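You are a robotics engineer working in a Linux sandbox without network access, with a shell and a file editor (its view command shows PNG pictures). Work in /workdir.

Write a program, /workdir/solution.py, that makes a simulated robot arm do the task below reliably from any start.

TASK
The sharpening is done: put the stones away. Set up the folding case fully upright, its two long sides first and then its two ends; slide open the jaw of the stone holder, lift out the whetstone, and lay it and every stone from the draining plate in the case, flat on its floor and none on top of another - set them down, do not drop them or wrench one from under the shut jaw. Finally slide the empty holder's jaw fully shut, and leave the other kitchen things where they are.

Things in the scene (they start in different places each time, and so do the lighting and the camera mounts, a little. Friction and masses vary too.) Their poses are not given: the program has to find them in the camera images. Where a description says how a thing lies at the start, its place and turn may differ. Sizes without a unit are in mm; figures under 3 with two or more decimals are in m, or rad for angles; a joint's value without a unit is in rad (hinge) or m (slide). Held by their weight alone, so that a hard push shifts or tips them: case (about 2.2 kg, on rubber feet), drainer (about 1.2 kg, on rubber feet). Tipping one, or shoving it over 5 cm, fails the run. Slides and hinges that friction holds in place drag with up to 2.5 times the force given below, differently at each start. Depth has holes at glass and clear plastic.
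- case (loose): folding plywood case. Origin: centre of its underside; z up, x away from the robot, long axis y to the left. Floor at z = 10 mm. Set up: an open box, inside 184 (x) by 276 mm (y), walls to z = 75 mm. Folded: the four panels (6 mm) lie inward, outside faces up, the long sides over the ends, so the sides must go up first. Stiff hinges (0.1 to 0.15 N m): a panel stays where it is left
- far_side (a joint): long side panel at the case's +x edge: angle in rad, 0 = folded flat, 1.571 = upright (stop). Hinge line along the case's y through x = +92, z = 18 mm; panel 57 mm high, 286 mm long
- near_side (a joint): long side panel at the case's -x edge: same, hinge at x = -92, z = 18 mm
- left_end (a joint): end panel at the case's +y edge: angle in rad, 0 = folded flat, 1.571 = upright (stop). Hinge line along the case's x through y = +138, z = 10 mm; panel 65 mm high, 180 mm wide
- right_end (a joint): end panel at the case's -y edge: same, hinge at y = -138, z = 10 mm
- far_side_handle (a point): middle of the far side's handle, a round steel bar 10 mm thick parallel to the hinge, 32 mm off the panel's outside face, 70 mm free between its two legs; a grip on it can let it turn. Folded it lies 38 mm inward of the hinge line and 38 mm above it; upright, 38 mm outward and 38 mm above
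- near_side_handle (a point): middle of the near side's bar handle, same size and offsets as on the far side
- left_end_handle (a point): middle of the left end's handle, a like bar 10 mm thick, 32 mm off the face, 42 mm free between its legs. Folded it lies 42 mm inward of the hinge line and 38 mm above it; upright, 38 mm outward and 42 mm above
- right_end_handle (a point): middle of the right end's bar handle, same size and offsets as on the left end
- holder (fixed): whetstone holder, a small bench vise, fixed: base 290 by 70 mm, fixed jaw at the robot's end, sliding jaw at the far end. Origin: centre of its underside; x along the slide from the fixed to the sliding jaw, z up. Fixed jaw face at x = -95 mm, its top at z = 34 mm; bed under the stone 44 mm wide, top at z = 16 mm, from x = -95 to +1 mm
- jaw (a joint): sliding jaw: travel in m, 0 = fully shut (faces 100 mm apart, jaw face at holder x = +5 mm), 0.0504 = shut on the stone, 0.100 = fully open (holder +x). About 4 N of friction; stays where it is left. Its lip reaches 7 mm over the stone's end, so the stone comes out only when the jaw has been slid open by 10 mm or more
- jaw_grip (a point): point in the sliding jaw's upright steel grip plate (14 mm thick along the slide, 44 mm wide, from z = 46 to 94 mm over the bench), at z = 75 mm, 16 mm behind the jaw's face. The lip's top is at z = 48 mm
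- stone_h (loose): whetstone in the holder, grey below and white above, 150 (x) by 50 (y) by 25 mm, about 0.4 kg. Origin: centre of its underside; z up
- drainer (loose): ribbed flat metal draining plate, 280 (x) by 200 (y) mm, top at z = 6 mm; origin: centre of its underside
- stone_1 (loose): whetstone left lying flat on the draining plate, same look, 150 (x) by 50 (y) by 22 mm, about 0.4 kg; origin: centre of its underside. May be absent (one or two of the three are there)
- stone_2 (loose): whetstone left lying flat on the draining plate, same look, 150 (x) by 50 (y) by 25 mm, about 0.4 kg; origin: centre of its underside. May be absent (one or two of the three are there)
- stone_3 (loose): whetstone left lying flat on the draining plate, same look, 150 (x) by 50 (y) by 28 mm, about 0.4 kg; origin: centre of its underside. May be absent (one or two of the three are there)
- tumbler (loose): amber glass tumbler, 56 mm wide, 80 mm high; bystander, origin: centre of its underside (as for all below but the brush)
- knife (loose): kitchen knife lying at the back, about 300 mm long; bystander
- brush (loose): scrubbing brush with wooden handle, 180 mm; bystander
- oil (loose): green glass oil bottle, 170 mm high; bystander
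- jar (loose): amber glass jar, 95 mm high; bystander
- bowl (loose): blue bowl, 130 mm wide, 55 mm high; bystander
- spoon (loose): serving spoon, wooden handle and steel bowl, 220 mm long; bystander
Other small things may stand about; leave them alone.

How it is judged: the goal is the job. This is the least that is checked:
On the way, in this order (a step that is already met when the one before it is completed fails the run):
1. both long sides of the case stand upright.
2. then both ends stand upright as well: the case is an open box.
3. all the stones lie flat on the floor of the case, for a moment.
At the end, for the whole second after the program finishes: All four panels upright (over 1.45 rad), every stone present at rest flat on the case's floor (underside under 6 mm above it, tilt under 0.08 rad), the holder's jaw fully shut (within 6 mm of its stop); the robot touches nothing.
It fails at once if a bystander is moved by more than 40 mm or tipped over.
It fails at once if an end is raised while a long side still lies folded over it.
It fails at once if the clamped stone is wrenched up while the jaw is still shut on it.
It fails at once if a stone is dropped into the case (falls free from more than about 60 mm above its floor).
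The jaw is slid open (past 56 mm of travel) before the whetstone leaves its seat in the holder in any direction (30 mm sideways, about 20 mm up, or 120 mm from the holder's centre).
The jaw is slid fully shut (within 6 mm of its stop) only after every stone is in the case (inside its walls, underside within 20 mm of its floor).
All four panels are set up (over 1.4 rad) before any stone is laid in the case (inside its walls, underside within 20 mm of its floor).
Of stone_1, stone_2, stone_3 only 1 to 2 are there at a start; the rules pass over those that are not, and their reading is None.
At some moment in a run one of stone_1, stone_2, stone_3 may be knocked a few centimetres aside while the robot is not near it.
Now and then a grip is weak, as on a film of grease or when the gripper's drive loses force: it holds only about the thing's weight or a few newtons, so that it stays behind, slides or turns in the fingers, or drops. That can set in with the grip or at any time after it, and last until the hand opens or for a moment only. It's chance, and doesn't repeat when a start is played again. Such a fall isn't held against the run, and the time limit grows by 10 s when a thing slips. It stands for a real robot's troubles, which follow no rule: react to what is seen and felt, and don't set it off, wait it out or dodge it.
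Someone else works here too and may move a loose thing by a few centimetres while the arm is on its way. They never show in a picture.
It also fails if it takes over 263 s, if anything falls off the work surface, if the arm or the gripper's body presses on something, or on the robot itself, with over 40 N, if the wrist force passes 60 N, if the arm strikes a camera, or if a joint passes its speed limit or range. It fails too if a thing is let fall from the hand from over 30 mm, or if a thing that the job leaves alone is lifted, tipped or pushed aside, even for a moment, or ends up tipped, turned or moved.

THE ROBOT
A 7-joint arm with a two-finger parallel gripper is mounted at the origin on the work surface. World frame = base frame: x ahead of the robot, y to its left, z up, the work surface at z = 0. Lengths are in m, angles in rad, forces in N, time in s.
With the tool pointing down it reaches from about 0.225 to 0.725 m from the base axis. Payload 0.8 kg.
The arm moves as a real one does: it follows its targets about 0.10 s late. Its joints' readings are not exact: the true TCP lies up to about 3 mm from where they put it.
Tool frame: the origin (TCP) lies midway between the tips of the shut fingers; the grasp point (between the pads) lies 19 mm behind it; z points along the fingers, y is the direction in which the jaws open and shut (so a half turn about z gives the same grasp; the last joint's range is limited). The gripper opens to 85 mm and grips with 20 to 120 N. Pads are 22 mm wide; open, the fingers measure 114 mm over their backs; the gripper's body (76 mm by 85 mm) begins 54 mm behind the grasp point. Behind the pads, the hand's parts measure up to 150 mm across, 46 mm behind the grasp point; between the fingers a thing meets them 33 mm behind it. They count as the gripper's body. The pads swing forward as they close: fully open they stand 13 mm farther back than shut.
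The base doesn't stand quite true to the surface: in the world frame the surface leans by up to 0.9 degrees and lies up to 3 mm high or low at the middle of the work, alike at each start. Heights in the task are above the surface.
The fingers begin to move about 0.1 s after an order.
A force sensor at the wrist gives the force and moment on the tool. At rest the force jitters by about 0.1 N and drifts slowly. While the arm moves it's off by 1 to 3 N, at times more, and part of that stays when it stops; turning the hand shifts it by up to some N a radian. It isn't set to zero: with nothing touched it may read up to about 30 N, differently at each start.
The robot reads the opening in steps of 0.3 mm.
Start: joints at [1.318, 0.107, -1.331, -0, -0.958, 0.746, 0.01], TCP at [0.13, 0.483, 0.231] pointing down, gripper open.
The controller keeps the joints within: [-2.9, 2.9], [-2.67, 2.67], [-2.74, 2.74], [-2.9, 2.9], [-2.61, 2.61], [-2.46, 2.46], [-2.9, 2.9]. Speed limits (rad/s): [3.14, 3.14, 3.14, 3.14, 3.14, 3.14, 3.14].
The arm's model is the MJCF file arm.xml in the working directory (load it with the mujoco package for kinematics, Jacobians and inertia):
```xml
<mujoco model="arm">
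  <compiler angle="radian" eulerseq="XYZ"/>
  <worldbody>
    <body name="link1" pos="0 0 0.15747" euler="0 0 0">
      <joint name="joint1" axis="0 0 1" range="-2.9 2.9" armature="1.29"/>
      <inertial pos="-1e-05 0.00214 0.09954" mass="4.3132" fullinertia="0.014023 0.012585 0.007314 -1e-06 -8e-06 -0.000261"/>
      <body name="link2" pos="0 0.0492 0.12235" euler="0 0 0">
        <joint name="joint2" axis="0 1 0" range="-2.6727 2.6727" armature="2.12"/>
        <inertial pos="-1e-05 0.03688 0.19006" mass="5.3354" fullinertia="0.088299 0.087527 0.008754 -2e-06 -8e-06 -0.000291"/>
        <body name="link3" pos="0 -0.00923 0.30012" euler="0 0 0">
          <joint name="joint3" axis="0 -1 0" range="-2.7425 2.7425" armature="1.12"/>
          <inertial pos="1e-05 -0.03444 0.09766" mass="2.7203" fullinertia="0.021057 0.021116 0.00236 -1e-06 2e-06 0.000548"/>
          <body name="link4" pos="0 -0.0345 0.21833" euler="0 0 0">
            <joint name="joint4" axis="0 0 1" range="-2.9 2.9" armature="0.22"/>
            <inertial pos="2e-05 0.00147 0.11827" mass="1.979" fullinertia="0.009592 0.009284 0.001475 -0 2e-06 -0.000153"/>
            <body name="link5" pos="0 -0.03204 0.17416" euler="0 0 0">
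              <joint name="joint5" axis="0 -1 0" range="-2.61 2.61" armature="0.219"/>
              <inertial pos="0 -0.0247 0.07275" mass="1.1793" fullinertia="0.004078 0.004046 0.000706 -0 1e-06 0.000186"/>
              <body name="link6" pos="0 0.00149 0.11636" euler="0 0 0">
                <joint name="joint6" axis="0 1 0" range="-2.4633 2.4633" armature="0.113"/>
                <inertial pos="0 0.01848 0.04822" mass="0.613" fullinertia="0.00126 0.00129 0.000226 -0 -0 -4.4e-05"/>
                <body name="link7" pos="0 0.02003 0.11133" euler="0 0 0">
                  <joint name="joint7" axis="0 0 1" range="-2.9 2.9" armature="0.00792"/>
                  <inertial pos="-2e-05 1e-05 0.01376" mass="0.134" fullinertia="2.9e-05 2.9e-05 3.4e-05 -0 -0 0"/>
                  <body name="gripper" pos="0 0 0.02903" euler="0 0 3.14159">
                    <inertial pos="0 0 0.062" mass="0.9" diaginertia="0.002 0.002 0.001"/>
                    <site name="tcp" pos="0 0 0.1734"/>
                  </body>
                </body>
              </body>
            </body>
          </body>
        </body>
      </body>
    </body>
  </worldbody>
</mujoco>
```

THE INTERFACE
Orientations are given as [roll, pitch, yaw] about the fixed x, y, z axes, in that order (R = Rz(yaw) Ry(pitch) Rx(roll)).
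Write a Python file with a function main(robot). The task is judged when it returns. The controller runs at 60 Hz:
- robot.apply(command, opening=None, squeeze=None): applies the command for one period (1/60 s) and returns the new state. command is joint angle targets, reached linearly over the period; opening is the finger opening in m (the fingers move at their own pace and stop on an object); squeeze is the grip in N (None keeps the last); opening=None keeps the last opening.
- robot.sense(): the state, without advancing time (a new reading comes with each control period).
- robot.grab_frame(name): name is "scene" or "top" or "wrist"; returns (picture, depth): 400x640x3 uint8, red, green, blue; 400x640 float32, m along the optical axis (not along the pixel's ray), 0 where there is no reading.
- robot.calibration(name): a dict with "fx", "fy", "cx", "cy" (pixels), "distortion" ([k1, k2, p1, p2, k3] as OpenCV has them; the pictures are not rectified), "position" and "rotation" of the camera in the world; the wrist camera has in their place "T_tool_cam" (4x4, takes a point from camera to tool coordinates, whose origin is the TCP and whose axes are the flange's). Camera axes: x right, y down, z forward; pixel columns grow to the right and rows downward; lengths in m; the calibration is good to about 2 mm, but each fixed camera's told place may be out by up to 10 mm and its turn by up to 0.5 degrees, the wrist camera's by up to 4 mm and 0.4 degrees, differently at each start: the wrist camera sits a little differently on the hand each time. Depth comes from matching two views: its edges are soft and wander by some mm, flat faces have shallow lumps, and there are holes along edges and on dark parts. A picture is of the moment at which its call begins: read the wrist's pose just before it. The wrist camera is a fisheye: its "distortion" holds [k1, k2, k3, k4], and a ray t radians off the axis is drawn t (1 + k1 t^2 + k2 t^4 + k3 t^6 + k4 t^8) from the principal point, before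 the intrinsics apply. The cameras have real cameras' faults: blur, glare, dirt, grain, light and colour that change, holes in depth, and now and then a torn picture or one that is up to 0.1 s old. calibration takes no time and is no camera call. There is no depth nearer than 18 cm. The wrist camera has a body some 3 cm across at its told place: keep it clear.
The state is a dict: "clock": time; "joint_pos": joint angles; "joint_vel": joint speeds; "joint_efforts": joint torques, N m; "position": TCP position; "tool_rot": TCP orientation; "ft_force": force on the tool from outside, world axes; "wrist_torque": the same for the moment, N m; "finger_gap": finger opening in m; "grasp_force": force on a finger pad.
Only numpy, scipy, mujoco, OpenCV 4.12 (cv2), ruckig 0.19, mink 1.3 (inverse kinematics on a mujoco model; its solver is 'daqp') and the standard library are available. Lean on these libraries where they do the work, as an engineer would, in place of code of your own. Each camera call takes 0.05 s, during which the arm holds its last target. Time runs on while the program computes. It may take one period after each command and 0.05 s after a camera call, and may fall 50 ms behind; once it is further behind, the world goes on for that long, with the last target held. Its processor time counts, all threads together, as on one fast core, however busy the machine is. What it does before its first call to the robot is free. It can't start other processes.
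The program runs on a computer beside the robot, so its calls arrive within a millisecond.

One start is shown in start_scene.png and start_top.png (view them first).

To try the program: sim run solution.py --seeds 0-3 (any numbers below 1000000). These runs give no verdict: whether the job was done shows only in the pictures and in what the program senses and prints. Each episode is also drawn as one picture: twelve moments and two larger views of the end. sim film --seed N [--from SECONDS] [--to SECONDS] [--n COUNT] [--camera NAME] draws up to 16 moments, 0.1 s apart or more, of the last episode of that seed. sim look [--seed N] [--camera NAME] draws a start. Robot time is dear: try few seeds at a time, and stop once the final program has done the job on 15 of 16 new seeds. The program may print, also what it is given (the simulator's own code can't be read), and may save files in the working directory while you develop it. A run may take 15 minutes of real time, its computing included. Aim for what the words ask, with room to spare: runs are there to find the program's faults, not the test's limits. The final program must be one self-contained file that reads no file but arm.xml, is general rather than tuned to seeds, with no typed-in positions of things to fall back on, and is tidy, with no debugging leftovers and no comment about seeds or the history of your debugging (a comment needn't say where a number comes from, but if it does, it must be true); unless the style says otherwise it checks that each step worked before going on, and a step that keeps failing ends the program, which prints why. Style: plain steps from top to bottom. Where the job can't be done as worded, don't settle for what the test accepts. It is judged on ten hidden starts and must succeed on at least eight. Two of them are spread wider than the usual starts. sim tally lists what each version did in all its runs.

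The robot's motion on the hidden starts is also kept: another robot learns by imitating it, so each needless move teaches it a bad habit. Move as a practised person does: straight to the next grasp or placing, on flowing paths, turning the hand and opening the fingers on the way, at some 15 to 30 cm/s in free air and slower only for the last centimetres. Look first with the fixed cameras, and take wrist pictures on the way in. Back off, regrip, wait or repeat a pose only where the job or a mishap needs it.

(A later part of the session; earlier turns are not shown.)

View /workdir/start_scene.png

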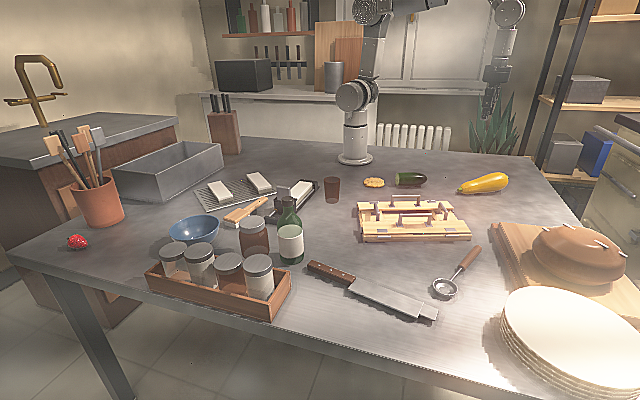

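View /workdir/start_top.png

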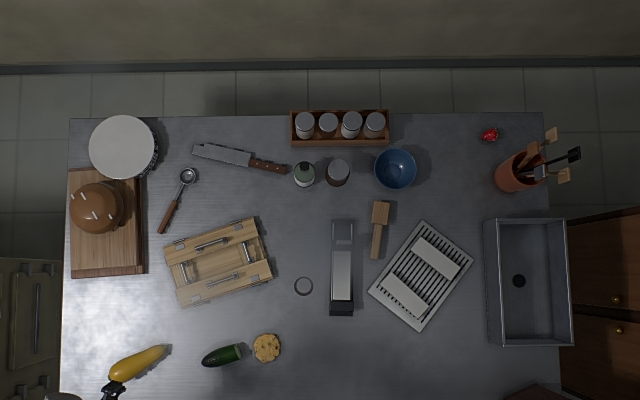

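```bash
cd /workdir; cat > solution.py <<'E'
"""Set up the folding case, put the whetstones in it and shut the holder's jaw.

All poses are in the bench frame, whose z = 0 plane is the work surface. A hand pose is
[x, y, z, yaw] of the TCP, with the fingers pointing straight down at the surface.
The top camera finds the things; a wrist picture on the way in fixes each grasp and placing.
"""
from collections import namedtuple

import cv2
import mink
import mujoco
import numpy as np
from ruckig import InputParameter, Ruckig, Trajectory
from scipy.spatial.transform import Rotation

cv2.setNumThreads(1)
MM = 1e-3
DT = 1 / 60
LAG = 0.1                       # the arm follows its targets this late
TRAVEL, DESCENT, CREEP = 0.28, 0.16, 0.025      # speeds, m/s
TURN = 1.7                      # rad/s
CRUISE = 0.135                  # TCP height between jobs: over the clutter, and in depth range
UPRIGHT = 1.49
CELL = 0.004                    # of the height maps


class Mishap(Exception):
    """A step did not work; it may be tried again."""


class GiveUp(Exception):
    """A step keeps failing."""


# ---------------------------------------------------------------- geometry

def frame(x=0.0, y=0.0, z=0.0, yaw=0.0):
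    c, s = np.cos(yaw), np.sin(yaw)
    return np.array([[c, -s, 0, x], [s, c, 0, y], [0, 0, 1, z], [0, 0, 0, 1]])


def rigid(rotation, position):
    pose = np.eye(4)
    pose[:3, :3], pose[:3, 3] = rotation.as_matrix(), position
    return pose


def outer(pose, points):
    """Points given in the frame `pose`, in its parent frame."""
    return np.asarray(points) @ pose[:3, :3].T + pose[:3, 3]


def inner(pose, points):
    """Points given in the parent frame, in the frame `pose`."""
    return (np.asarray(points) - pose[:3, 3]) @ pose[:3, :3]


def yaw_of(pose):
    return np.arctan2(pose[1, 0], pose[0, 0])


def same_grasp(yaw, near):
    """Of the hand's turns that give the same grasp, the one closest to `near`."""
    return near + (yaw - near + np.pi / 2) % np.pi - np.pi / 2


# ---------------------------------------------------------------- shapes of the things (mm)

Solid = namedtuple("Solid", "pose half radius")     # a box, grown all round by the radius
Panel = namedtuple("Panel", "outward hinge hinge_z height length bar bar_free")
PANELS = {
    "near side": Panel(np.pi, 92, 18, 57, 286, 38, 70),
    "far side": Panel(0.0, 92, 18, 57, 286, 38, 70),
    "left end": Panel(np.pi / 2, 138, 10, 65, 180, 42, 42),
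    "right end": Panel(-np.pi / 2, 138, 10, 65, 180, 42, 42),
}
BAR_OFF = 38                    # from the hinge line to the bar, square to the panel
FLOOR = 10 * MM
JAW_ON_STONE, JAW_OPEN = 0.0504, 0.075


def box(x0, x1, y0, y1, z0, z1, radius=0, on=np.eye(4)):
    low, high = np.array([x0, y0, z0]) * MM, np.array([x1, y1, z1]) * MM
    return Solid(on @ frame(*(low + high) / 2), (high - low) / 2, radius * MM)


def hinge_frame(panel, angle):
    """In the case: y along the hinge, z up the panel, x out of its outside face."""
    lean = rigid(Rotation.from_rotvec([0, angle - np.pi / 2, 0]), [panel.hinge * MM, 0, panel.hinge_z * MM])
    return frame(yaw=panel.outward) @ lean


def case_shape(angles):
    solids = [box(-98, 98, -144, 144, -30, 10)]
    for name, p in PANELS.items():
        on, leg = hinge_frame(p, angles[name]), p.bar_free / 2 + 5
        solids += [box(0, 6, -p.length / 2, p.length / 2, 0, p.height, on=on),
                   box(BAR_OFF, BAR_OFF, -leg, leg, p.bar, p.bar, 5, on),
                   box(6, BAR_OFF, leg, leg, p.bar, p.bar, 5, on),
                   box(6, BAR_OFF, -leg, -leg, p.bar, p.bar, 5, on)]
    return solids


def holder_shape(travel, loaded):
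    jaw = frame(x=travel)
    solids = [box(-125, 145, -35, 35, -30, 6), box(-125, -95, -35, 35, -30, 34),
              box(133, 145, -35, 35, -30, 20), box(-95, 1, -22, 22, -30, 16),
              box(-95, 133, -30, -30, 12, 12, 4), box(-95, 133, 30, 30, 12, 12, 4),
              box(-2, 30, -35, 35, -30, 48, on=jaw), box(14, 28, -22, 22, 40, 94, on=jaw)]
    return solids + [box(-95, 55, -25, 25, 16, 41)] * loaded


SURFACE = box(-999, 999, -999, 999, -99, 0)
STONE = [box(-75, 75, -25, 25, -60, 0)]         # origin in the middle of its top face


def corners(solid):
    signs = np.array(np.meshgrid([-1, 1], [-1, 1], [-1, 1])).reshape(3, -1).T
    return outer(solid.pose, signs * (solid.half + solid.radius))


def distance(solids, points):
    """Signed distance of each point from the solids' surface, and its gradient."""
    poses = np.array([s.pose for s in solids], np.float32)
    turns = poses[:, :3, :3]
    local = turns.transpose(0, 2, 1) @ (points.T.astype(np.float32) - poses[:, :3, 3:])
    over = np.abs(local) - np.array([s.half for s in solids], np.float32)[:, :, None]
    gaps = np.sqrt((np.maximum(over, 0) ** 2).sum(1)) + np.minimum(over.max(1), 0)
    gaps -= np.array([s.radius for s in solids], np.float32)[:, None]
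    nearest, each = gaps.argmin(0), np.arange(len(points))
    over, local = over[nearest, :, each], local[nearest, :, each]
    most = over.max(1, keepdims=True)
    away = np.where(most > 0, np.maximum(over, 0), over == most) * np.sign(local)
    away /= np.linalg.norm(away, axis=1, keepdims=True) + 1e-12
    return gaps[nearest, each], np.einsum("nij,nj->ni", turns[nearest], away)


# ---------------------------------------------------------------- seeing

class Camera:
    """A depth camera's rays, for every second pixel."""

    def __init__(self, robot, name):
        self.robot, self.name = robot, name
        cal = robot.calibration(name)
        self.matrix = np.array([[cal["fx"], 0, cal["cx"]], [0, cal["fy"], cal["cy"]], [0, 0, 1]])
        self.distortion = np.array(cal["distortion"], float)
        pixels = np.stack(np.meshgrid(np.arange(0.0, 640, 2), np.arange(0.0, 400, 2)), -1)
        if name == "wrist":
            self.mount = np.array(cal["T_tool_cam"])
            undistort = cv2.fisheye.undistortPoints
        else:
            self.mount = rigid(Rotation.from_euler("xyz", cal["rotation"]), cal["position"])
            undistort = cv2.undistortPoints
        flat = undistort(pixels.reshape(-1, 1, 2), self.matrix, self.distortion)
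        self.rays = np.dstack([flat.reshape(200, 320, 2), np.ones((200, 320))])

    def depth(self):
        return self.robot.grab_frame(self.name)[1]


class Picture:
    """A wrist depth picture as points in the bench frame."""

    def __init__(self, camera, hand):
        self.camera, self.hand, self.pose = camera, hand, hand @ camera.mount
        self.depth = camera.depth()[::2, ::2].copy()
        self.depth[self.depth == 0] = cv2.medianBlur(self.depth, 3)[self.depth == 0]
        cloud = outer(self.pose, camera.rays * self.depth[..., None])
        kernel = np.ones((3, 3), np.uint8)
        valid = cv2.erode(self.depth, kernel) > 0
        step = cv2.morphologyEx(cloud[..., 2].astype(np.float32), cv2.MORPH_GRADIENT, kernel)
        self.points, self.step = cloud[valid], step[valid]
        self.faces = self.points[self.step < 6 * MM]        # without the smear along edges

    def sees_through(self, points):
        """Whether the camera reads a surface at or behind each point."""
        local = inner(self.pose, points)
        pixels = cv2.fisheye.distortPoints((local[:, :2] / local[:, 2:]).reshape(-1, 1, 2),
                                           self.camera.matrix, self.camera.distortion)
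        u, v = np.round(pixels.reshape(-1, 2).T / 2).astype(int)
        inside = (u >= 0) & (u < 320) & (v >= 0) & (v < 200)
        return inside & (self.depth[v.clip(0, 199), u.clip(0, 319)] > local[:, 2] - 3 * MM)


class HeightMap:
    """Mean height of points on a square grid."""

    def __init__(self, points, centre, reach):
        self.size = (2 * np.asarray(reach) / CELL * np.ones(2)).astype(int)
        self.corner = np.asarray(centre[:2]) - reach
        cells = np.round((points[:, :2] - self.corner) / CELL).astype(int)
        on = ((cells >= 0) & (cells < self.size)).all(1)
        flat = np.ravel_multi_index(cells[on].T, self.size)
        count = np.bincount(flat, minlength=self.size.prod())
        total = np.bincount(flat, points[on, 2], self.size.prod())
        self.height = (total / np.maximum(count, 1)).reshape(self.size).astype(np.float32)
        self.known = (count > 0).reshape(self.size).astype(np.float32)

    def points(self, chosen):
        return np.c_[self.corner + np.argwhere(chosen) * CELL, self.height[chosen]]

    def match(self, solids, yaws, ground=0.0, seen=0.3):
        """Rms height misfit of the shape, with a rim of ground round it, per yaw and cell."""
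        hulls = sorted((corners(s) for s in solids), key=lambda c: c[:, 2].max())
        rim = 4
        r = int(max(np.hypot(c[:, 0], c[:, 1]).max() for c in hulls) / CELL + 1.5 * rim)
        height = self.height.clip(0, 0.1)
        maps = [cv2.copyMakeBorder(self.known * height ** k, r, r, r, r, cv2.BORDER_CONSTANT) for k in range(3)]
        misfits = []
        for yaw in yaws:
            shape = np.full((2 * r + 1, 2 * r + 1), ground, np.float32)
            mask = np.zeros_like(shape)
            for hull in hulls:
                outline = cv2.convexHull(np.int32(16 * (outer(frame(yaw=yaw), hull)[:, 1::-1] / CELL + r)))
                cv2.fillConvexPoly(shape, outline, float(hull[:, 2].max()), shift=4)
                cv2.fillConvexPoly(mask, outline, 1.0, shift=4)
            mask = cv2.dilate(mask, cv2.getStructuringElement(cv2.MORPH_ELLIPSE, (2 * rim + 1,) * 2))
            shape = cv2.GaussianBlur(shape, (0, 0), 1.2)
            count, ss, sh, hh = (cv2.matchTemplate(maps[k], mask * shape ** power, cv2.TM_CCORR)
                                 for k, power in ((0, 0), (0, 2), (1, 1), (2, 0)))
            square = np.abs(ss - 2 * sh + hh) / np.maximum(count, 1)
            misfits.append(np.where(count > seen * mask.sum(), np.sqrt(square), 1.0))
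        return np.array(misfits)

    def best(self, misfits, yaws, near=None, within=0.0):
        """The pose with the least misfit, and that misfit."""
        if near is not None:
            cells = np.indices(self.size).transpose(1, 2, 0) * CELL + self.corner
            misfits = np.where(np.linalg.norm(cells - near[:2], axis=2) < within, misfits, 1.0)
        k, i, j = np.unravel_index(misfits.argmin(), misfits.shape)
        return frame(*(self.corner + CELL * np.array([i, j])), 0.0, yaws[k]), misfits[k, i, j]


def fit_plane(points):
    """Slopes and offset of the work surface, the dominant plane among the points."""
    points = points[(points[:, 0] > 0.15) & (points[:, 0] < 0.8) & (np.abs(points[:, 1]) < 0.55)]
    points = points[np.abs(points[:, 2]) < 0.04][::5]
    basis = np.c_[points[:, :2], np.ones(len(points))]
    plane = np.array([0, 0, np.median(points[:, 2])])
    for band in (15, 10, 6, 5, 4, 4):
        on = np.abs(basis @ plane - points[:, 2]) < band * MM
        plane = np.linalg.lstsq(basis[on], points[on, 2], rcond=None)[0]
    return plane


def thin(points, count):
    return points[::len(points) // count + 1]


def align(picture, solids, pose, on_surface=True, scales=(6, 4, 3, 2, 2, 1.5, 1, 1, 1)):
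    """Robust point-to-surface fit. Gives the pose and the share of the points that it explains."""
    hull = np.concatenate([corners(s) for s in solids])
    low, high = hull.min(0), hull.max(0)
    local = inner(pose, picture.points)
    near = ((local > low - 0.012) & (local < high + 0.012)).all(1)
    edge = picture.step > 3 * MM
    flats = thin(picture.points[near & ~edge], 700)
    points = np.concatenate([thin(picture.points[near & edge], 1300), flats])
    if len(flats) < 200:
        return pose, 0.0
    solids = solids + [SURFACE] * on_surface
    for scale in scales:
        local = inner(pose, points)
        gaps, normals = distance(solids, local)
        jacobian = np.c_[normals, np.cross(local, normals)]
        weighted = jacobian.T / (1 + (gaps / (scale * MM)) ** 2) ** 2
        move = np.linalg.solve(weighted @ jacobian + np.diag([1] * 3 + [2e-3] * 3), weighted @ gaps)
        pose = pose @ rigid(Rotation.from_rotvec(move[3:]), move[:3])
    local = inner(pose, flats)
    within = ((local > low) & (local < high))[:, :2].all(1)
    good = np.abs(distance(solids, local)[0]) < 2.5 * MM
    return pose, (good & within).sum() / max(within.sum(), 100)


def panel_angle(points, panel):
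    """The panel's angle from points in the case's frame, or None if it is out of sight."""
    out, along, up = inner(hinge_frame(panel, np.pi / 2), points).T
    strip = (np.abs(along) < 0.018) & (np.hypot(out, up) < 0.07) & (up > 4 * MM)
    out, up = thin(np.c_[out, up][strip], 400).T
    angles = np.radians(np.arange(-1.0, 94))[:, None]
    off, high = out * np.sin(angles) + up * np.cos(angles), up * np.sin(angles) - out * np.cos(angles)
    bar = np.hypot(off - BAR_OFF * MM, high - panel.bar * MM) - 5 * MM
    slab = np.maximum(np.abs(off - 3 * MM) - 3 * MM, high - panel.height * MM)
    score = (2 * np.exp(-(bar / 0.002) ** 2) + np.exp(-(slab / 0.0015) ** 2) * (high > 0.02)).sum(1)
    return float(angles[score.argmax(), 0]) if score.max() > 40 else None


def jaw_travel(points):
    """The jaw's travel from points in the holder's frame, or None if it is out of sight."""
    top = points[(np.abs(points[:, 1]) < 0.033) & (points[:, 2] > 0.046) & (points[:, 2] < 0.097)]
    top = top[(top[:, 0] > -0.02) & (top[:, 0] < 0.14)]
    if len(top) < 100:
        return None
    return float(np.percentile(top[:, 0], [1, 99]).mean() - 14 * MM)


def disc(centre, radius, height):
    turn = np.linspace(0, 2 * np.pi, 24, endpoint=False)
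    return np.c_[centre[0] + radius * np.cos(turn), centre[1] + radius * np.sin(turn), np.full(24, height)]


class Scene:
    """What is known of the things on the bench."""

    def __init__(self, robot):
        self.top, self.wrist = Camera(robot, "top"), Camera(robot, "wrist")
        side = Camera(robot, "scene")
        self.angles = dict.fromkeys(PANELS, 0.0)
        self.travel = JAW_ON_STONE
        self.top_shift = np.zeros(3)        # the top camera's error, once the wrist has shown it
        self.case_views = []
        self.holder_fixed = False

        points, holes = self.top_points()
        depth = side.depth()[::2, ::2]
        slopes = (fit_plane(points) + fit_plane(outer(side.mount, (side.rays * depth[..., None])[depth > 0])))[:2] / 2
        self.bench = rigid(Rotation.from_rotvec([slopes[1], -slopes[0], 0]), [0, 0, -0.5 * slopes[0]])
        self.survey(points, holes)

    def top_points(self):
        """Points from three top pictures, and the rays on which none of them has a reading."""
        depths = np.array([self.top.depth() for _ in range(3)])
        blocks = depths.reshape(3, 200, 2, 320, 2)
        count = (depths > 0).sum(0)
        mean = depths.sum(0) / np.maximum(count, 1)
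        rays = cv2.warpAffine(self.top.rays, np.array([[2.0, 0, 0], [0, 2, 0]]), (640, 400), borderMode=cv2.BORDER_REPLICATE)
        return outer(self.top.mount, (rays * mean[..., None])[count > 0]), rays[count == 0] @ self.top.mount[:3, :3].T

    def survey(self, points, holes):
        plane = fit_plane(points)
        points[:, 2] -= points[:, :2] @ plane[:2] + plane[2]
        area = HeightMap(points, (0.5, 0.0), np.array([0.38, 0.6]))
        yaws = np.radians(np.arange(-54, 55, 6))
        self.case, case_misfit = area.best(area.match(case_shape(self.angles), yaws, seen=0.6), yaws)
        self.holder, holder_misfit = area.best(area.match(holder_shape(self.travel, True), yaws, seen=0.6), yaws)
        print('survey', case_misfit, holder_misfit)
        if max(case_misfit, holder_misfit) > 0.012:
            raise GiveUp("the top camera does not show the case and the holder")

        yaws = np.radians(np.arange(-90, 90, 7.5))
        misfits = area.match([box(-75, 75, -25, 25, 0, 31)], yaws, ground=6 * MM, seen=0.6)
        cells = area.points(np.ones(area.size, bool))
        self.stones = []
        for _ in range(2):
            stone, misfit = area.best(misfits, yaws)
            print('stone', stone[:2, 3], misfit)
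            if misfit < 7 * MM:
                self.stones.append(stone @ frame(z=31 * MM))
            taken = (np.abs(inner(stone, cells)[:, :2]) < [0.1, 0.04]).all(1)
            misfits[:, taken.reshape(area.size)] = 1.0

        tall = area.points(cv2.medianBlur(area.height, 3) > 0.065)
        own = (np.abs(inner(self.holder, tall)[:, :2]) < [0.16, 0.045]).all(1)
        own |= (np.abs(inner(self.case, tall)[:, :2]) < [0.1, 0.15]).all(1)
        self.tall = tall[~own & (tall[:, 2] < 0.19) & (tall[:, 0] > 0.28)]

        # Glass gives no depth: the tumbler's rim is a ring of holes.
        eye = self.top.mount[:3, 3]
        rim = eye + holes * ((0.078 + plane @ [0.5, 0, 1] - eye[2]) / holes[:, 2:])
        glass = HeightMap(rim, (0.5, 0.0), np.array([0.38, 0.6]))
        radius = np.hypot(*(np.indices((23, 23)) - 11)) * CELL
        ring, blank = np.abs(radius - 0.026) < 0.003, (radius < 0.012) | (np.abs(radius - 0.04) < 0.003)
        score = cv2.filter2D(glass.known, -1, ring / ring.sum() - blank / blank.sum())
        self.tumbler_top = self.tumbler = glass.points(score == score.max())[0] * [1, 1, 0]
        print('tumbler', inner(self.case, self.tumbler), inner(self.holder, self.tumbler), score.max())

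    def look(self, arm):
        picture = Picture(self.wrist, arm.measured_pose())
        self.track_tumbler(picture)
        return picture

    def track_tumbler(self, picture):
        """Move the tumbler to the nearest place at which the wrist camera does not see through it."""
        body = np.concatenate([disc((0, 0), 0.026, 0.078)[::2], disc((0, 0), 0.02, 0.012)[::2]])
        if picture.sees_through(self.tumbler + body).sum() <= 1:
            return
        shifts = np.c_[np.mgrid[-45:46:3, -45:46:3].reshape(2, -1).T * MM, np.zeros(31 * 31)]
        through = picture.sees_through((self.tumbler + shifts[:, None] + body).reshape(-1, 3))
        misses = through.reshape(len(shifts), -1).sum(1)
        best = (misses * 0.01 + np.linalg.norm(shifts, axis=1)).argmin()
        print('  tumbler shift', shifts[best], misses[best])
        if misses[best] <= 2:
            self.tumbler = self.tumbler + shifts[best]

    def obstacles(self):
        return np.concatenate([self.tall + self.top_shift, disc(self.tumbler, 0.028, 0.08)])

    def search(self, picture, solids, guess, reach, spread, ground=0.0):
        """Rough pose of a shape that lies within some centimetres of the guess."""
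        area = HeightMap(picture.faces, guess[:3, 3], reach)
        yaws = yaw_of(guess) + np.radians(spread)
        return area.best(area.match(solids, yaws, ground), yaws, guess[:3, 3], 0.075)[0]

    def see_case(self, picture):
        pose, share = align(picture, case_shape(self.angles), self.case)
        if share < 0.8 or not self.case_views:
            pose = self.search(picture, case_shape(self.angles), self.case, 0.24, np.arange(-15, 16, 5))
            pose, share = align(picture, case_shape(self.angles), pose)
        local = inner(pose, picture.faces)
        seen = {name: panel_angle(local, panel) for name, panel in PANELS.items()}
        angles = {name: self.angles[name] if seen[name] is None else seen[name] for name in PANELS}
        pose, share = align(picture, case_shape(angles), pose, scales=(2, 1.5, 1, 1))
        print('  case', (pose[:3, 3] * 1000).round(1), np.degrees(Rotation.from_matrix(pose[:3, :3]).as_euler('xyz')).round(2), round(share, 2), {k: v and round(np.degrees(v)) for k, v in seen.items()})
        if share < 0.5:
            raise Mishap("the wrist camera does not show the case")
        self.case, self.angles = pose, angles
        self.case_views.append((picture.hand, pose[:3, 3].copy()))
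        self.calibrate_wrist()

    def calibrate_wrist(self):
        """The case seems to shift as the hand turns over it: that is the wrist camera's offset."""
        if len(self.case_views) < 2:
            return
        (hand_a, case_a), (hand_b, case_b) = self.case_views[-2:]
        turned = (hand_a - hand_b)[:2, :2]
        if np.linalg.det(turned) > 1:
            error = np.r_[np.linalg.solve(turned, (case_a - case_b)[:2]), 0]
            print('  wrist offset', error * 1000)
            if np.linalg.norm(error) < 8 * MM:
                self.wrist.mount[:3, 3] -= error
                self.case[:3, 3] -= hand_b[:3, :3] @ error
                self.case_views[-1] = (hand_b, self.case[:3, 3].copy())

    def see_holder(self, picture, loaded):
        pose = self.holder
        if not self.holder_fixed:
            pose = self.search(picture, holder_shape(self.travel, loaded), pose, 0.2, [-5, 0, 5])
        pose, share = align(picture, holder_shape(self.travel, loaded), pose)
        travel = jaw_travel(inner(pose, picture.faces))
        print('  holder', (pose[:3, 3] * 1000).round(1), np.degrees(Rotation.from_matrix(pose[:3, :3]).as_euler('xyz')).round(2), round(share, 2), travel)
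        if share < 0.5 or travel is None:
            raise Mishap("the wrist camera does not show the holder's jaw")
        self.travel = travel
        if not self.holder_fixed:
            self.top_shift = (pose - self.holder)[:3, 3] * [1, 1, 0]
            self.tumbler = self.tumbler_top + self.top_shift
            self.track_tumbler(picture)
            self.stones = [frame(*self.top_shift) @ stone for stone in self.stones]
            self.holder, self.holder_fixed = pose, True

    def see_stone(self, picture, guess, search):
        if search:
            guess = self.search(picture, [box(-75, 75, -25, 25, 0, 31)], guess, 0.16, np.arange(-42, 43, 7), 6 * MM) @ frame(z=guess[2, 3])
        pose, share = align(picture, STONE, guess, on_surface=False)
        print('  stone', (pose[:3, 3] * 1000).round(1), np.degrees(Rotation.from_matrix(pose[:3, :3]).as_euler('xyz')).round(2), round(share, 2), (inner(pose, guess[:3, 3]) * 1000).round(1))
        if share < 0.8:
            raise Mishap("the wrist camera does not show the stone")
        return pose


def clearance(hand, gap, obstacles, load=False):
    """Least horizontal distance between the hand and obstacle points that reach up to its parts."""
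    local = inner(frame(*hand), obstacles)
    side = np.abs(local[:, 1])
    # Per part: its underside over the TCP, its extent along the hand's x, and its extent sideways.
    parts = [(0.0, -0.012, 0.012, gap / 2 + 0.0145), (0.040, -0.02, 0.02, gap / 2 + 0.033),
             (0.070, -0.04, 0.04, 0.072), (0.125, -0.045, 0.092, 0.05)]
    parts += [(-0.015, -0.105, 0.105, 0.028)] * load
    least = 1.0
    for underside, back, front, width in parts:
        high = local[:, 2] > underside - 3 * MM
        if high.any():
            dx = np.maximum(back - local[high, 0], local[high, 0] - front)
            dy = side[high] - width
            least = min(least, (np.hypot(dx.clip(0), dy.clip(0)) + np.minimum(np.maximum(dx, dy), 0)).min())
    return least


# ---------------------------------------------------------------- moving

Stroke = namedtuple("Stroke", "start end offset")


class Arm:
    """Moves the hand along a sum of overlapping, jerk-limited strokes, so that corners are rounded."""

    def __init__(self, robot, bench):
        self.robot, self.bench, self.state = robot, bench, robot.sense()
        self.joints = mink.Configuration(MODEL, np.array(self.state["joint_pos"]))
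        self.reach_task = mink.FrameTask("tcp", "site", position_cost=1.0, orientation_cost=0.5)
        self.posture_task = mink.PostureTask(MODEL, cost=1e-3 * np.array([0, 1, 1, 3, 1, 1, 0]))
        self.posture_task.set_target(self.joints.q)
        self.limits = [mink.ConfigurationLimit(MODEL), mink.VelocityLimit(MODEL, {f"joint{k}": 2.7 for k in range(1, 8)})]
        pose = self.measured_pose()
        self.rest = np.r_[pose[:3, 3], yaw_of(pose)]
        self.lean = Rotation.from_matrix(self.upright(self.rest)[:3, :3].T @ pose[:3, :3]).as_rotvec()
        self.time, self.strokes, self.forces = 0.0, [], [self.state["ft_force"]]
        self.opening, self.squeeze, self.holding = None, None, None

    @staticmethod
    def upright(hand):
        return frame(*hand) @ np.diag([1.0, -1, -1, 1])

    def measured_pose(self):
        state = self.robot.sense()
        return np.linalg.inv(self.bench) @ rigid(Rotation.from_euler("xyz", state["tool_rot"]), state["position"])

    def planned(self, time=np.inf):
        return self.rest + sum(s.offset(min(time, s.end) - s.start) for s in self.strokes if time > s.start)

    def force(self):
        return np.mean(self.forces[-3:], axis=0)

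    def step(self):
        self.time += DT
        self.rest = self.rest + sum(s.offset(s.end - s.start) for s in self.strokes if s.end <= self.time)
        self.strokes = [s for s in self.strokes if s.end > self.time]
        lean = rigid(Rotation.from_rotvec(self.lean * np.exp(-(self.time / 0.5) ** 2)), np.zeros(3))
        self.reach_task.set_target(mink.SE3.from_matrix(self.bench @ self.upright(self.planned(self.time)) @ lean))
        rates = mink.solve_ik(self.joints, [self.reach_task, self.posture_task], DT, "daqp", 1e-7, limits=self.limits)
        self.joints.integrate_inplace(rates, DT)
        self.state = self.robot.apply(self.joints.q, self.opening, self.squeeze)
        self.forces = self.forces[-30:] + [self.state["ft_force"]]
        if self.holding and self.state["finger_gap"] < self.holding[1]:
            thing, self.holding = self.holding[0], None
            self.brake()
            raise Mishap(f"the {thing} slipped from the fingers")

    def run(self, until, stop=lambda: False):
        """Go on up to a time. Tells whether `stop` came true before."""
        while self.time < until:
            self.step()
            if stop():
                return True
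        return False

    def follow(self, path, length, speed, start=None):
        """Add a stroke along path(0..1), an offset of the hand. Gives the time at which it ends."""
        start = self.time if start is None else max(start, self.time)
        goal, profile = InputParameter(1), Trajectory(1)
        goal.target_position = [max(length, 1e-5)]
        goal.max_velocity, goal.max_acceleration, goal.max_jerk = [speed], [1.0], [4.5]
        Ruckig(1).calculate(goal, profile)
        total = goal.target_position[0]
        self.strokes.append(Stroke(start, start + profile.duration, lambda t: path(profile.at_time(t)[0][0] / total)))
        return start + profile.duration

    def shift(self, offset, speed, start=None):
        offset = np.r_[offset, 0.0][:4]
        length = max(np.linalg.norm(offset[:3]), abs(offset[3]) * TRAVEL / TURN)
        return self.follow(lambda s: s * offset, length, speed, start)

    def brake(self, duration=0.25):
        here = self.planned(self.time)
        speed = (self.planned(self.time + DT) - here) / DT
        self.rest = here
        self.strokes = [Stroke(self.time, self.time + duration, lambda t: speed * (t - t * t / (2 * duration)))]

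    def stay(self):
        """Stop where the hand is, not where its target has got to."""
        here = self.planned(self.time)
        self.rest, self.strokes = here, []
        return self.shift(0.7 * (self.measured_pose()[:3, 3] - here[:3]), TRAVEL)

    def grip(self, thing, width, squeeze):
        self.opening, self.squeeze = 0.0, squeeze
        gaps = []

        def shut():
            gaps.append(self.state["finger_gap"])
            return len(gaps) > 10 and abs(gaps[-1] - gaps[-4]) < 0.4 * MM and self.state["grasp_force"] > 0.4 * squeeze

        self.run(self.time + 1.0, shut)
        print('  grip', thing, gaps[-1], self.state['grasp_force'], len(gaps))
        if abs(gaps[-1] - width) > 6 * MM:
            raise Mishap(f"the fingers missed the {thing}")
        self.holding = (thing, width - 6 * MM)

    def release(self, opening):
        self.opening, self.holding = opening, None
        self.run(self.time + 0.8, lambda: self.state["finger_gap"] > opening - 3 * MM)


MODEL = mujoco.MjModel.from_xml_path("arm.xml")


def approach(arm, scene, hand, hover, opening=None, cruise=CRUISE):
    """Rise, cross over and start down towards `hover` above the hand pose. Gives a picture from the way in."""
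    here, load = arm.planned(), arm.holding is not None
    obstacles = scene.obstacles()
    way = np.linspace(here, hand, int(np.linalg.norm((hand - here)[:2]) / 0.04) + 2)
    obstacles = obstacles[(np.linalg.norm(obstacles[:, None, :2] - way[:, :2], axis=2) < 0.14).any(1)]
    while cruise < 0.22 and min(clearance([x, y, cruise - 0.01, yaw], 0.07, obstacles, load) for x, y, _, yaw in way) < 0.02:
        cruise += 0.02
    if here[2] < cruise:
        risen = arm.shift([0, 0, cruise - here[2]], TRAVEL)
        crossed = arm.shift((hand - here) * [1, 1, 0, 1], TRAVEL, risen - 0.45)
        arm.run(risen - 0.35)
    else:
        crossed = arm.shift(np.r_[hand[:2], cruise, hand[3]] - here, TRAVEL)
    if opening is not None:
        arm.opening = opening
    arm.shift([0, 0, hover - cruise], DESCENT, crossed - 0.25)
    arm.run(crossed + 0.03)
    return scene.look(arm)


def descend(arm, hand, early=LAG):
    """Line up with the hand pose and go down to it, stopping if something is in the way."""
    offset = hand - arm.planned()
    lined_up = arm.shift(offset * [1, 1, 0, 1], DESCENT)
    down = arm.shift(offset * [0, 0, 1, 0], DESCENT, lined_up - 0.3)
    free = np.mean(arm.forces, axis=0)
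    if arm.run(down - early, lambda: np.linalg.norm(arm.force() - free) > 12):
        arm.stay()
        raise Mishap("the hand met something on its way down")


def feel_for_stop(arm, direction, reach, force, free=None):
    """Creep on until the force against the hand rises. Tells whether it did."""
    end = arm.shift(direction * reach, CREEP)
    free = np.mean(arm.forces[-8:], axis=0) if free is None else free
    felt = arm.run(end + LAG, lambda: (free - arm.force()) @ direction > force)
    if felt:
        arm.stay()
    return felt


def back_off(arm):
    """After a mishap: let go and rise clear."""
    arm.run(max([s.end for s in arm.strokes if s.start <= arm.time], default=0))
    arm.release(min(arm.state["finger_gap"] + 0.01, 0.085))


def attempt(step, arm, *args, tries=4):
    for _ in range(tries):
        try:
            return step(arm, *args)
        except Mishap as mishap:
            print(f"{arm.state['clock']:.1f} s, {step.__name__}: {mishap}")
            reason = mishap
            back_off(arm)
    raise GiveUp(f"{step.__name__} failed {tries} times: {reason}")


# ---------------------------------------------------------------- the steps

def handle_grasp(scene, panel, angle, along=0.0):
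    """Hand pose with the bar just behind the fingertips."""
    bar = outer(scene.case @ hinge_frame(panel, angle), [BAR_OFF * MM, along, panel.bar * MM])
    return np.r_[bar - [0, 0, 0.011], yaw_of(scene.case) + (np.pi / 2 if panel.length > 200 else 0.0)]


def raise_panel(arm, scene, name):
    panel = PANELS[name]
    picture = approach(arm, scene, handle_grasp(scene, panel, scene.angles[name]), 0.088, 0.03, cruise=0.125)
    scene.see_case(picture)
    start = scene.angles[name]
    if start > UPRIGHT:
        return
    if name.endswith("end") and min(scene.angles["near side"], scene.angles["far side"]) < UPRIGHT:
        raise Mishap("a long side is not upright")

    # Take the bar at the place that keeps the hand clear of things standing beside the case.
    play = (panel.bar_free / 2 - 16) * MM
    obstacles = scene.obstacles()
    room = {along: clearance(handle_grasp(scene, panel, np.pi / 2, along), 0.02, obstacles)
            for along in play * np.array([0, -0.5, 0.5, -1, 1])}
    along = max(room, key=lambda a: min(room[a], 0.02))
    print('  room', along, room[along])

    hand = handle_grasp(scene, panel, start, along)
    descend(arm, hand)
    arm.grip("handle", 0.01, 20)
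    end = np.pi / 2 - 0.12
    swung = arm.follow(lambda s: handle_grasp(scene, panel, start + s * (end - start), along) - hand,
                       (end - start) * 0.055, 0.10)
    arm.run(swung - 0.15)
    onward = (handle_grasp(scene, panel, np.pi / 2 + 0.12, along) - arm.planned())[:3]
    felt = feel_for_stop(arm, onward / np.linalg.norm(onward), np.linalg.norm(onward), 5)
    print('  stop', felt, inner(scene.case @ hinge_frame(panel, np.pi / 2), arm.measured_pose()[:3, 3] + [0, 0, .011]) * 1000)
    arm.release(0.02)
    scene.angles[name] = np.pi / 2


def set_up_case(arm, scene):
    for name in PANELS:
        if scene.angles[name] < UPRIGHT:
            raise_panel(arm, scene, name)


def jaw_grasp(scene, travel):
    return np.r_[outer(scene.holder, [0.021 + travel, 0, 0.066]), yaw_of(scene.holder)]


def take_jaw(arm, scene, loaded):
    picture = approach(arm, scene, jaw_grasp(scene, scene.travel), 0.112, 0.062, cruise=0.15)
    scene.see_holder(picture, loaded)
    descend(arm, jaw_grasp(scene, scene.travel))
    arm.grip("jaw's plate", 0.044, 50)


def open_jaw(arm, scene):
    take_jaw(arm, scene, True)
    arm.run(arm.shift(jaw_grasp(scene, JAW_OPEN) - arm.planned(), 0.08))
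    arm.release(0.062)
    scene.travel = JAW_OPEN


def shut_jaw(arm, scene):
    take_jaw(arm, scene, False)
    arm.run(arm.shift(jaw_grasp(scene, 0.007) - arm.planned(), 0.10) - 0.15)
    felt = feel_for_stop(arm, -scene.holder[:3, 0], 0.016, 7)
    print('  stop', felt, inner(scene.holder, arm.measured_pose()[:3, 3]) * 1000)
    arm.release(0.062)
    scene.travel = 0.0
    arm.run(arm.shift([0, 0, 0.085], TRAVEL) + LAG)
    scene.see_holder(scene.look(arm), False)
    if scene.travel > 3 * MM:
        raise Mishap("the jaw is not shut")


def stone_grasp(scene, stone, along=0.0):
    near = (yaw_of(scene.case) + np.arctan2(stone[1, 3], stone[0, 3])) / 2
    return np.r_[outer(stone, [along, 0, 0]) - [0, 0, 0.018], same_grasp(yaw_of(stone), near)]


def pick_stone(arm, scene, guess, in_holder):
    picture = approach(arm, scene, stone_grasp(scene, guess), guess[2, 3] + 0.03, 0.064)
    if in_holder:
        scene.see_holder(picture, True)
    stone = scene.see_stone(picture, guess, not in_holder)
    local = inner(stone, picture.faces)
    around = (np.abs(local[:, :2]) < 0.13).all(1) & (local[:, 2] > -0.02) & (np.abs(local[:, :2]) > [0.079, 0.029]).any(1)
    obstacles = np.concatenate([scene.obstacles(), thin(picture.faces[around], 2000)])
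    room = {along: clearance(stone_grasp(scene, stone, along), 0.064, obstacles) for along in (0, -0.015, 0.015, -0.03, 0.03)}
    along = max(room, key=lambda a: min(room[a], 0.008))
    print('  room', along, room[along])
    hand = stone_grasp(scene, stone, along)
    descend(arm, hand)
    arm.grip("stone", 0.05, 70)
    return inner(frame(*hand), stone[:3, 3])[0]


def lay_stone(arm, scene, ahead, slot):
    def over_slot(height):
        yaw = yaw_of(scene.case)
        return np.r_[outer(scene.case, [-ahead, slot, FLOOR + 0.007 + height]), yaw]

    picture = approach(arm, scene, over_slot(0), 0.10, cruise=0.14)
    scene.see_case(picture)
    descend(arm, over_slot(0.012), early=0.15)
    felt = feel_for_stop(arm, np.array([0, 0, -1.0]), 0.022, 5)
    print('  stop', felt, inner(scene.case, arm.measured_pose()[:3, 3]) * 1000)
    arm.release(0.058)
    return scene.case @ frame(0, slot, 0.035)


def main(robot):
    try:
        scene = Scene(robot)
        arm = Arm(robot, scene.bench)
        attempt(set_up_case, arm, scene, tries=6)
        attempt(open_jaw, arm, scene)
        slots = [0.071, 0.0, -0.071] if len(scene.stones) == 2 else [0.045, -0.045]
        stones = [scene.holder @ frame(-0.02, 0, 0.041)] + scene.stones
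        for k, (stone, slot) in enumerate(zip(stones, slots)):
            ahead = pick_stone(arm, scene, stone, k == 0)
            lay_stone(arm, scene, ahead, slot)
        attempt(shut_jaw, arm, scene)
        print("Done.")
    except GiveUp as reason:
        print(f"Stopped: {reason}")
E
cat > dev.py <<'E'
import sys, os, time, pickle, traceback; sys.path.insert(0,'/workdir')
import numpy as np
np.set_printoptions(precision=4,suppress=True,linewidth=200)
import solution
class Rec:
    def __init__(s,r): s.r=r; s.log=[]; s.frames=[]
    def sense(s): return s.r.sense()
    def calibration(s,n): return s.r.calibration(n)
    def apply(s,q,o=None,sq=None):
        st=s.r.apply(q,o,sq); s.log.append((np.array(q),o,sq,st)); return st
    def grab_frame(s,n):
        st=s.r.sense(); f=s.r.grab_frame(n); s.frames.append((n,st,f)); return f
def main(robot):
    r=Rec(robot); out=[]
    def pr(*a):
        t=' '.join(map(str,a)); out.append(t); print('%5.1f'%robot.sense()['clock'],t)
    solution.print=pr
    if os.path.exists('/workdir/hook.py'):
        import hook; hook.install(solution,r)
    try: solution.main(r)
    except Exception: print(traceback.format_exc())
    cal={n:robot.calibration(n) for n in ('top','scene','wrist')}
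    pickle.dump(dict(log=r.log,frames=r.frames,cal=cal,out=out),open('/workdir/runs/%.3f.pkl'%time.time(),'wb'))
E
mkdir -p runs
cat > off1.py <<'E'
import pickle,time,numpy as np,solution as S
np.set_printoptions(precision=3,suppress=True,linewidth=200)
class R:
    def __init__(s,d): s.d=d; s.k=0
    def calibration(s,n): return s.d[n+'_cal']
    def grab_frame(s,n): s.k+=1; return s.d[n][s.k%len(s.d[n])]
for i in range(20):
    t=time.process_time(); sc=S.Scene(R(pickle.load(open(f'data/s{i}.pkl','rb')))); print(i,'---',len(sc.stones),len(sc.tall),time.process_time()-t)
import glob
d=pickle.load(open(glob.glob('data/ex_*')[0],'rb')); sc=S.Scene(R(pickle.load(open('data/s3.pkl','rb'))))
for k,(st,f) in enumerate(d['pics']):
    sc.wrist.depth=lambda:f[1]; t=time.process_time()
    p=S.Picture(sc.wrist,np.linalg.inv(sc.bench)@S.rigid(S.Rotation.from_euler('xyz',st['tool_rot']),st['position'])); t1=time.process_time(); sc.track_tumbler(p)
    if k<5: sc.see_case(p)
    elif k<7: sc.see_holder(p,True)
    else: sc.see_stone(p,sc.stones[0],True); sc.see_stone(p,sc.stones[1],True)
    print(k,t1-t,time.process_time()-t)
E
OMP_NUM_THREADS=1 OPENBLAS_NUM_THREADS=1 python off1.py
```

```text
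survey 0.004281758 0.0054982244
stone [ 0.436 -0.24 ] 0.003746361
stone [0.448 0.2  ] 0.009038235
tumbler [-0.161 -0.105  0.   ] [-0.265  0.109  0.   ] 0.8235294
0 --- 1 975 0.49428123199999996
survey 0.005125751 0.006699546
stone [ 0.372 -0.256] 0.0030365267
stone [0.424 0.376] 0.009248363
tumbler [ 0.287 -0.437  0.   ] [ 0.348 -0.016  0.   ] 0.8382353
1 --- 1 1007 0.49962720799999993
survey 0.0043025203 0.006098422
stone [ 0.384 -0.192] 0.0036550954
stone [ 0.512 -0.308] 0.0037310557
tumbler [-0.175 -0.032  0.   ] [-0.148  0.18   0.   ] 0.85812324
2 --- 2 915 0.47999540499999993
survey 0.005337926 0.0059251925
stone [ 0.504 -0.384] 0.0034766113
stone [ 0.58  -0.436] 0.003881964
tumbler [ 0.116 -0.205  0.   ] [0.062 0.189 0.   ] 0.8519608
3 --- 2 1017 0.4742395140000002
survey 0.005711303 0.0050107394
stone [ 0.544 -0.356] 0.003804946
stone [0.5   0.352] 0.01014047
tumbler [ 0.244 -0.506  0.   ] [ 0.39  -0.064  0.   ] 0.864986
4 --- 1 895 0.6525073880000001
survey 0.0054376842 0.0060152854
stone [ 0.34  -0.252] 0.0033474567
stone [ 0.452 -0.36 ] 0.003649072
tumbler [ 0.264 -0.317  0.   ] [0.422 0.053 0.   ] 0.8780112
5 --- 2 1099 0.670477049
survey 0.0048494856 0.0059001814
stone [ 0.464 -0.332] 0.003059323
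stone [ 0.364 -0.308] 0.0045125415
tumbler [ 0.237 -0.271  0.   ] [0.284 0.13  0.   ] 0.8780112
6 --- 2 997 0.6654572679999995
survey 0.003970196 0.0059757475
stone [ 0.428 -0.324] 0.004433084
stone [0.52  0.124] 0.009073152
tumbler [ 0.217 -0.402  0.   ] [ 0.356 -0.108  0.   ] 0.8355742
7 --- 1 1009 0.7089896429999998
survey 0.004346165 0.0060183797
stone [ 0.472 -0.408] 0.003849579
stone [0.608 0.196] 0.008895496
tumbler [ 0.237 -0.333  0.   ] [0.278 0.029 0.   ] 0.77507
8 --- 1 1090 0.6554239299999995
survey 0.005812283 0.0061687366
stone [ 0.512 -0.276] 0.004410311
stone [0.424 0.276] 0.009707741
tumbler [-0.073 -0.38   0.   ] [ 0.032 -0.116  0.   ] 0.7794118
9 --- 1 934 0.4763827120000004
survey 0.0056971023 0.006094167
stone [ 0.568 -0.404] 0.0037172786
stone [ 0.436 -0.34 ] 0.00433503
tumbler [ 0.315 -0.258  0.   ] [0.336 0.084 0.   ] 0.84859943
10 --- 2 1025 0.6129385120000004
survey 0.0044119866 0.005082912
stone [ 0.552 -0.364] 0.003711753
stone [0.512 0.268] 0.008970557
tumbler [-0.131 -0.156  0.   ] [-0.155  0.192  0.   ] 0.72058827
11 --- 1 967 0.6541318289999998
survey 0.0044530923 0.004879597
stone [ 0.524 -0.356] 0.003044001
stone [0.532 0.276] 0.008915082
tumbler [-0.076 -0.242  0.   ] [-0.068  0.108  0.   ] 0.8088235
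12 --- 1 833 0.4168206999999997
survey 0.004398993 0.0058756876
stone [ 0.396 -0.308] 0.0035255845
stone [0.476 0.22 ] 0.0088788485
tumbler [-0.106 -0.17   0.   ] [0.002 0.123 0.   ] 0.8235294
13 --- 1 1088 0.5141493509999995
survey 0.004297201 0.00607062
stone [ 0.5   -0.264] 0.005186633
stone [0.436 0.264] 0.009380416
tumbler [ 0.256 -0.441  0.   ] [ 0.429 -0.027  0.   ] 0.89271706
14 --- 1 868 0.41939889899999905
survey 0.0053037265 0.0060069305
stone [ 0.46  -0.328] 0.0034707508
stone [0.48  0.308] 0.008741725
tumbler [ 0.292 -0.401  0.   ] [0.318 0.078 0.   ] 0.83389354
15 --- 1 992 0.6466906120000004
survey 0.00459535 0.005943953
stone [ 0.364 -0.24 ] 0.0036272765
stone [0.548 0.136] 0.0090457965
tumbler [ 0.341 -0.338  0.   ] [0.276 0.016 0.   ] 0.9264706
16 --- 1 1027 0.6683284670000003
survey 0.004613407 0.0061058435
stone [ 0.432 -0.28 ] 0.004095257
stone [0.476 0.328] 0.0089633055
tumbler [ 0.244 -0.361  0.   ] [0.216 0.072 0.   ] 0.8364146
17 --- 1 1064 0.6337552659999997
survey 0.0056152344 0.0059003187
stone [ 0.556 -0.308] 0.003987148
stone [0.54  0.216] 0.009253637
tumbler [-0.112 -0.181  0.   ] [-0.275  0.092  0.   ] 0.7941176
18 --- 1 913 0.4251001280000004
survey 0.0045535285 0.005245018
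stone [ 0.48  -0.256] 0.0037653209
stone [0.364 0.288] 0.00909764
tumbler [-0.115 -0.177  0.   ] [-0.292  0.066  0.   ] 0.8287115
19 --- 1 834 0.3978187630000001
survey 0.005337926 0.0059251925
stone [ 0.504 -0.384] 0.0034766113
stone [ 0.58  -0.436] 0.003881964
tumbler [ 0.116 -0.205  0.   ] [0.062 0.189 0.   ] 0.8519608
  case [580.6 183.7   2.3] [ 0.25  0.09 15.86] 0.99 {'near side': 5, 'far side': 4, 'left end': 0.0, 'right end': None}
0 0.0043784519999992 0.0761090719999995
  case [582.2 183.1   2.3] [ 0.18  0.11 15.77] 0.99 {'near side': 6, 'far side': 4, 'left end': 1, 'right end': 0.0}
1 0.0056242100000005735 0.04622735600000105
  case [582.  182.9   1.8] [ 0.28  0.25 15.85] 0.99 {'near side': 6, 'far side': 5, 'left end': 1, 'right end': 0.0}
2 0.00548082400000105 0.0448156639999997
  case [581.4 183.1   2.2] [ 0.37  0.23 15.83] 0.99 {'near side': 6, 'far side': 5, 'left end': 1, 'right end': 0.0}
3 0.003709630999999547 0.04015449199999921
  case [581.5 183.4   2.1] [ 0.4   0.3  15.55] 0.99 {'near side': 6, 'far side': 5, 'left end': 1, 'right end': 0.0}
4 0.004826881999999699 0.04113353599999847
  tumbler shift [-0.006  0.006  0.   ] 0
  holder [ 624.5 -138.6    0.4] [ 0.35  0.29 -9.13] 1.0 0.052048668723719535
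  tumbler shift [-0.003  0.     0.   ] 0
5 0.004652122999999619 0.03598696899999965
  holder [ 622.4 -137.7    0.2] [ 0.27  0.24 -9.23] 1.0 0.05102931118458515
6 0.004184316999999993 0.020332125999999562
  stone [ 502.5 -374.2   30.6] [-0.08 -0.15 53.55] 1.0 [-1.5  1.4  0.4]
  stone [ 579.5 -427.    27.1] [ 0.62 -0.2  61.49] 1.0 [-2.7 -2.5  4. ]
7 0.005314014999999728 0.0811510430000002
```

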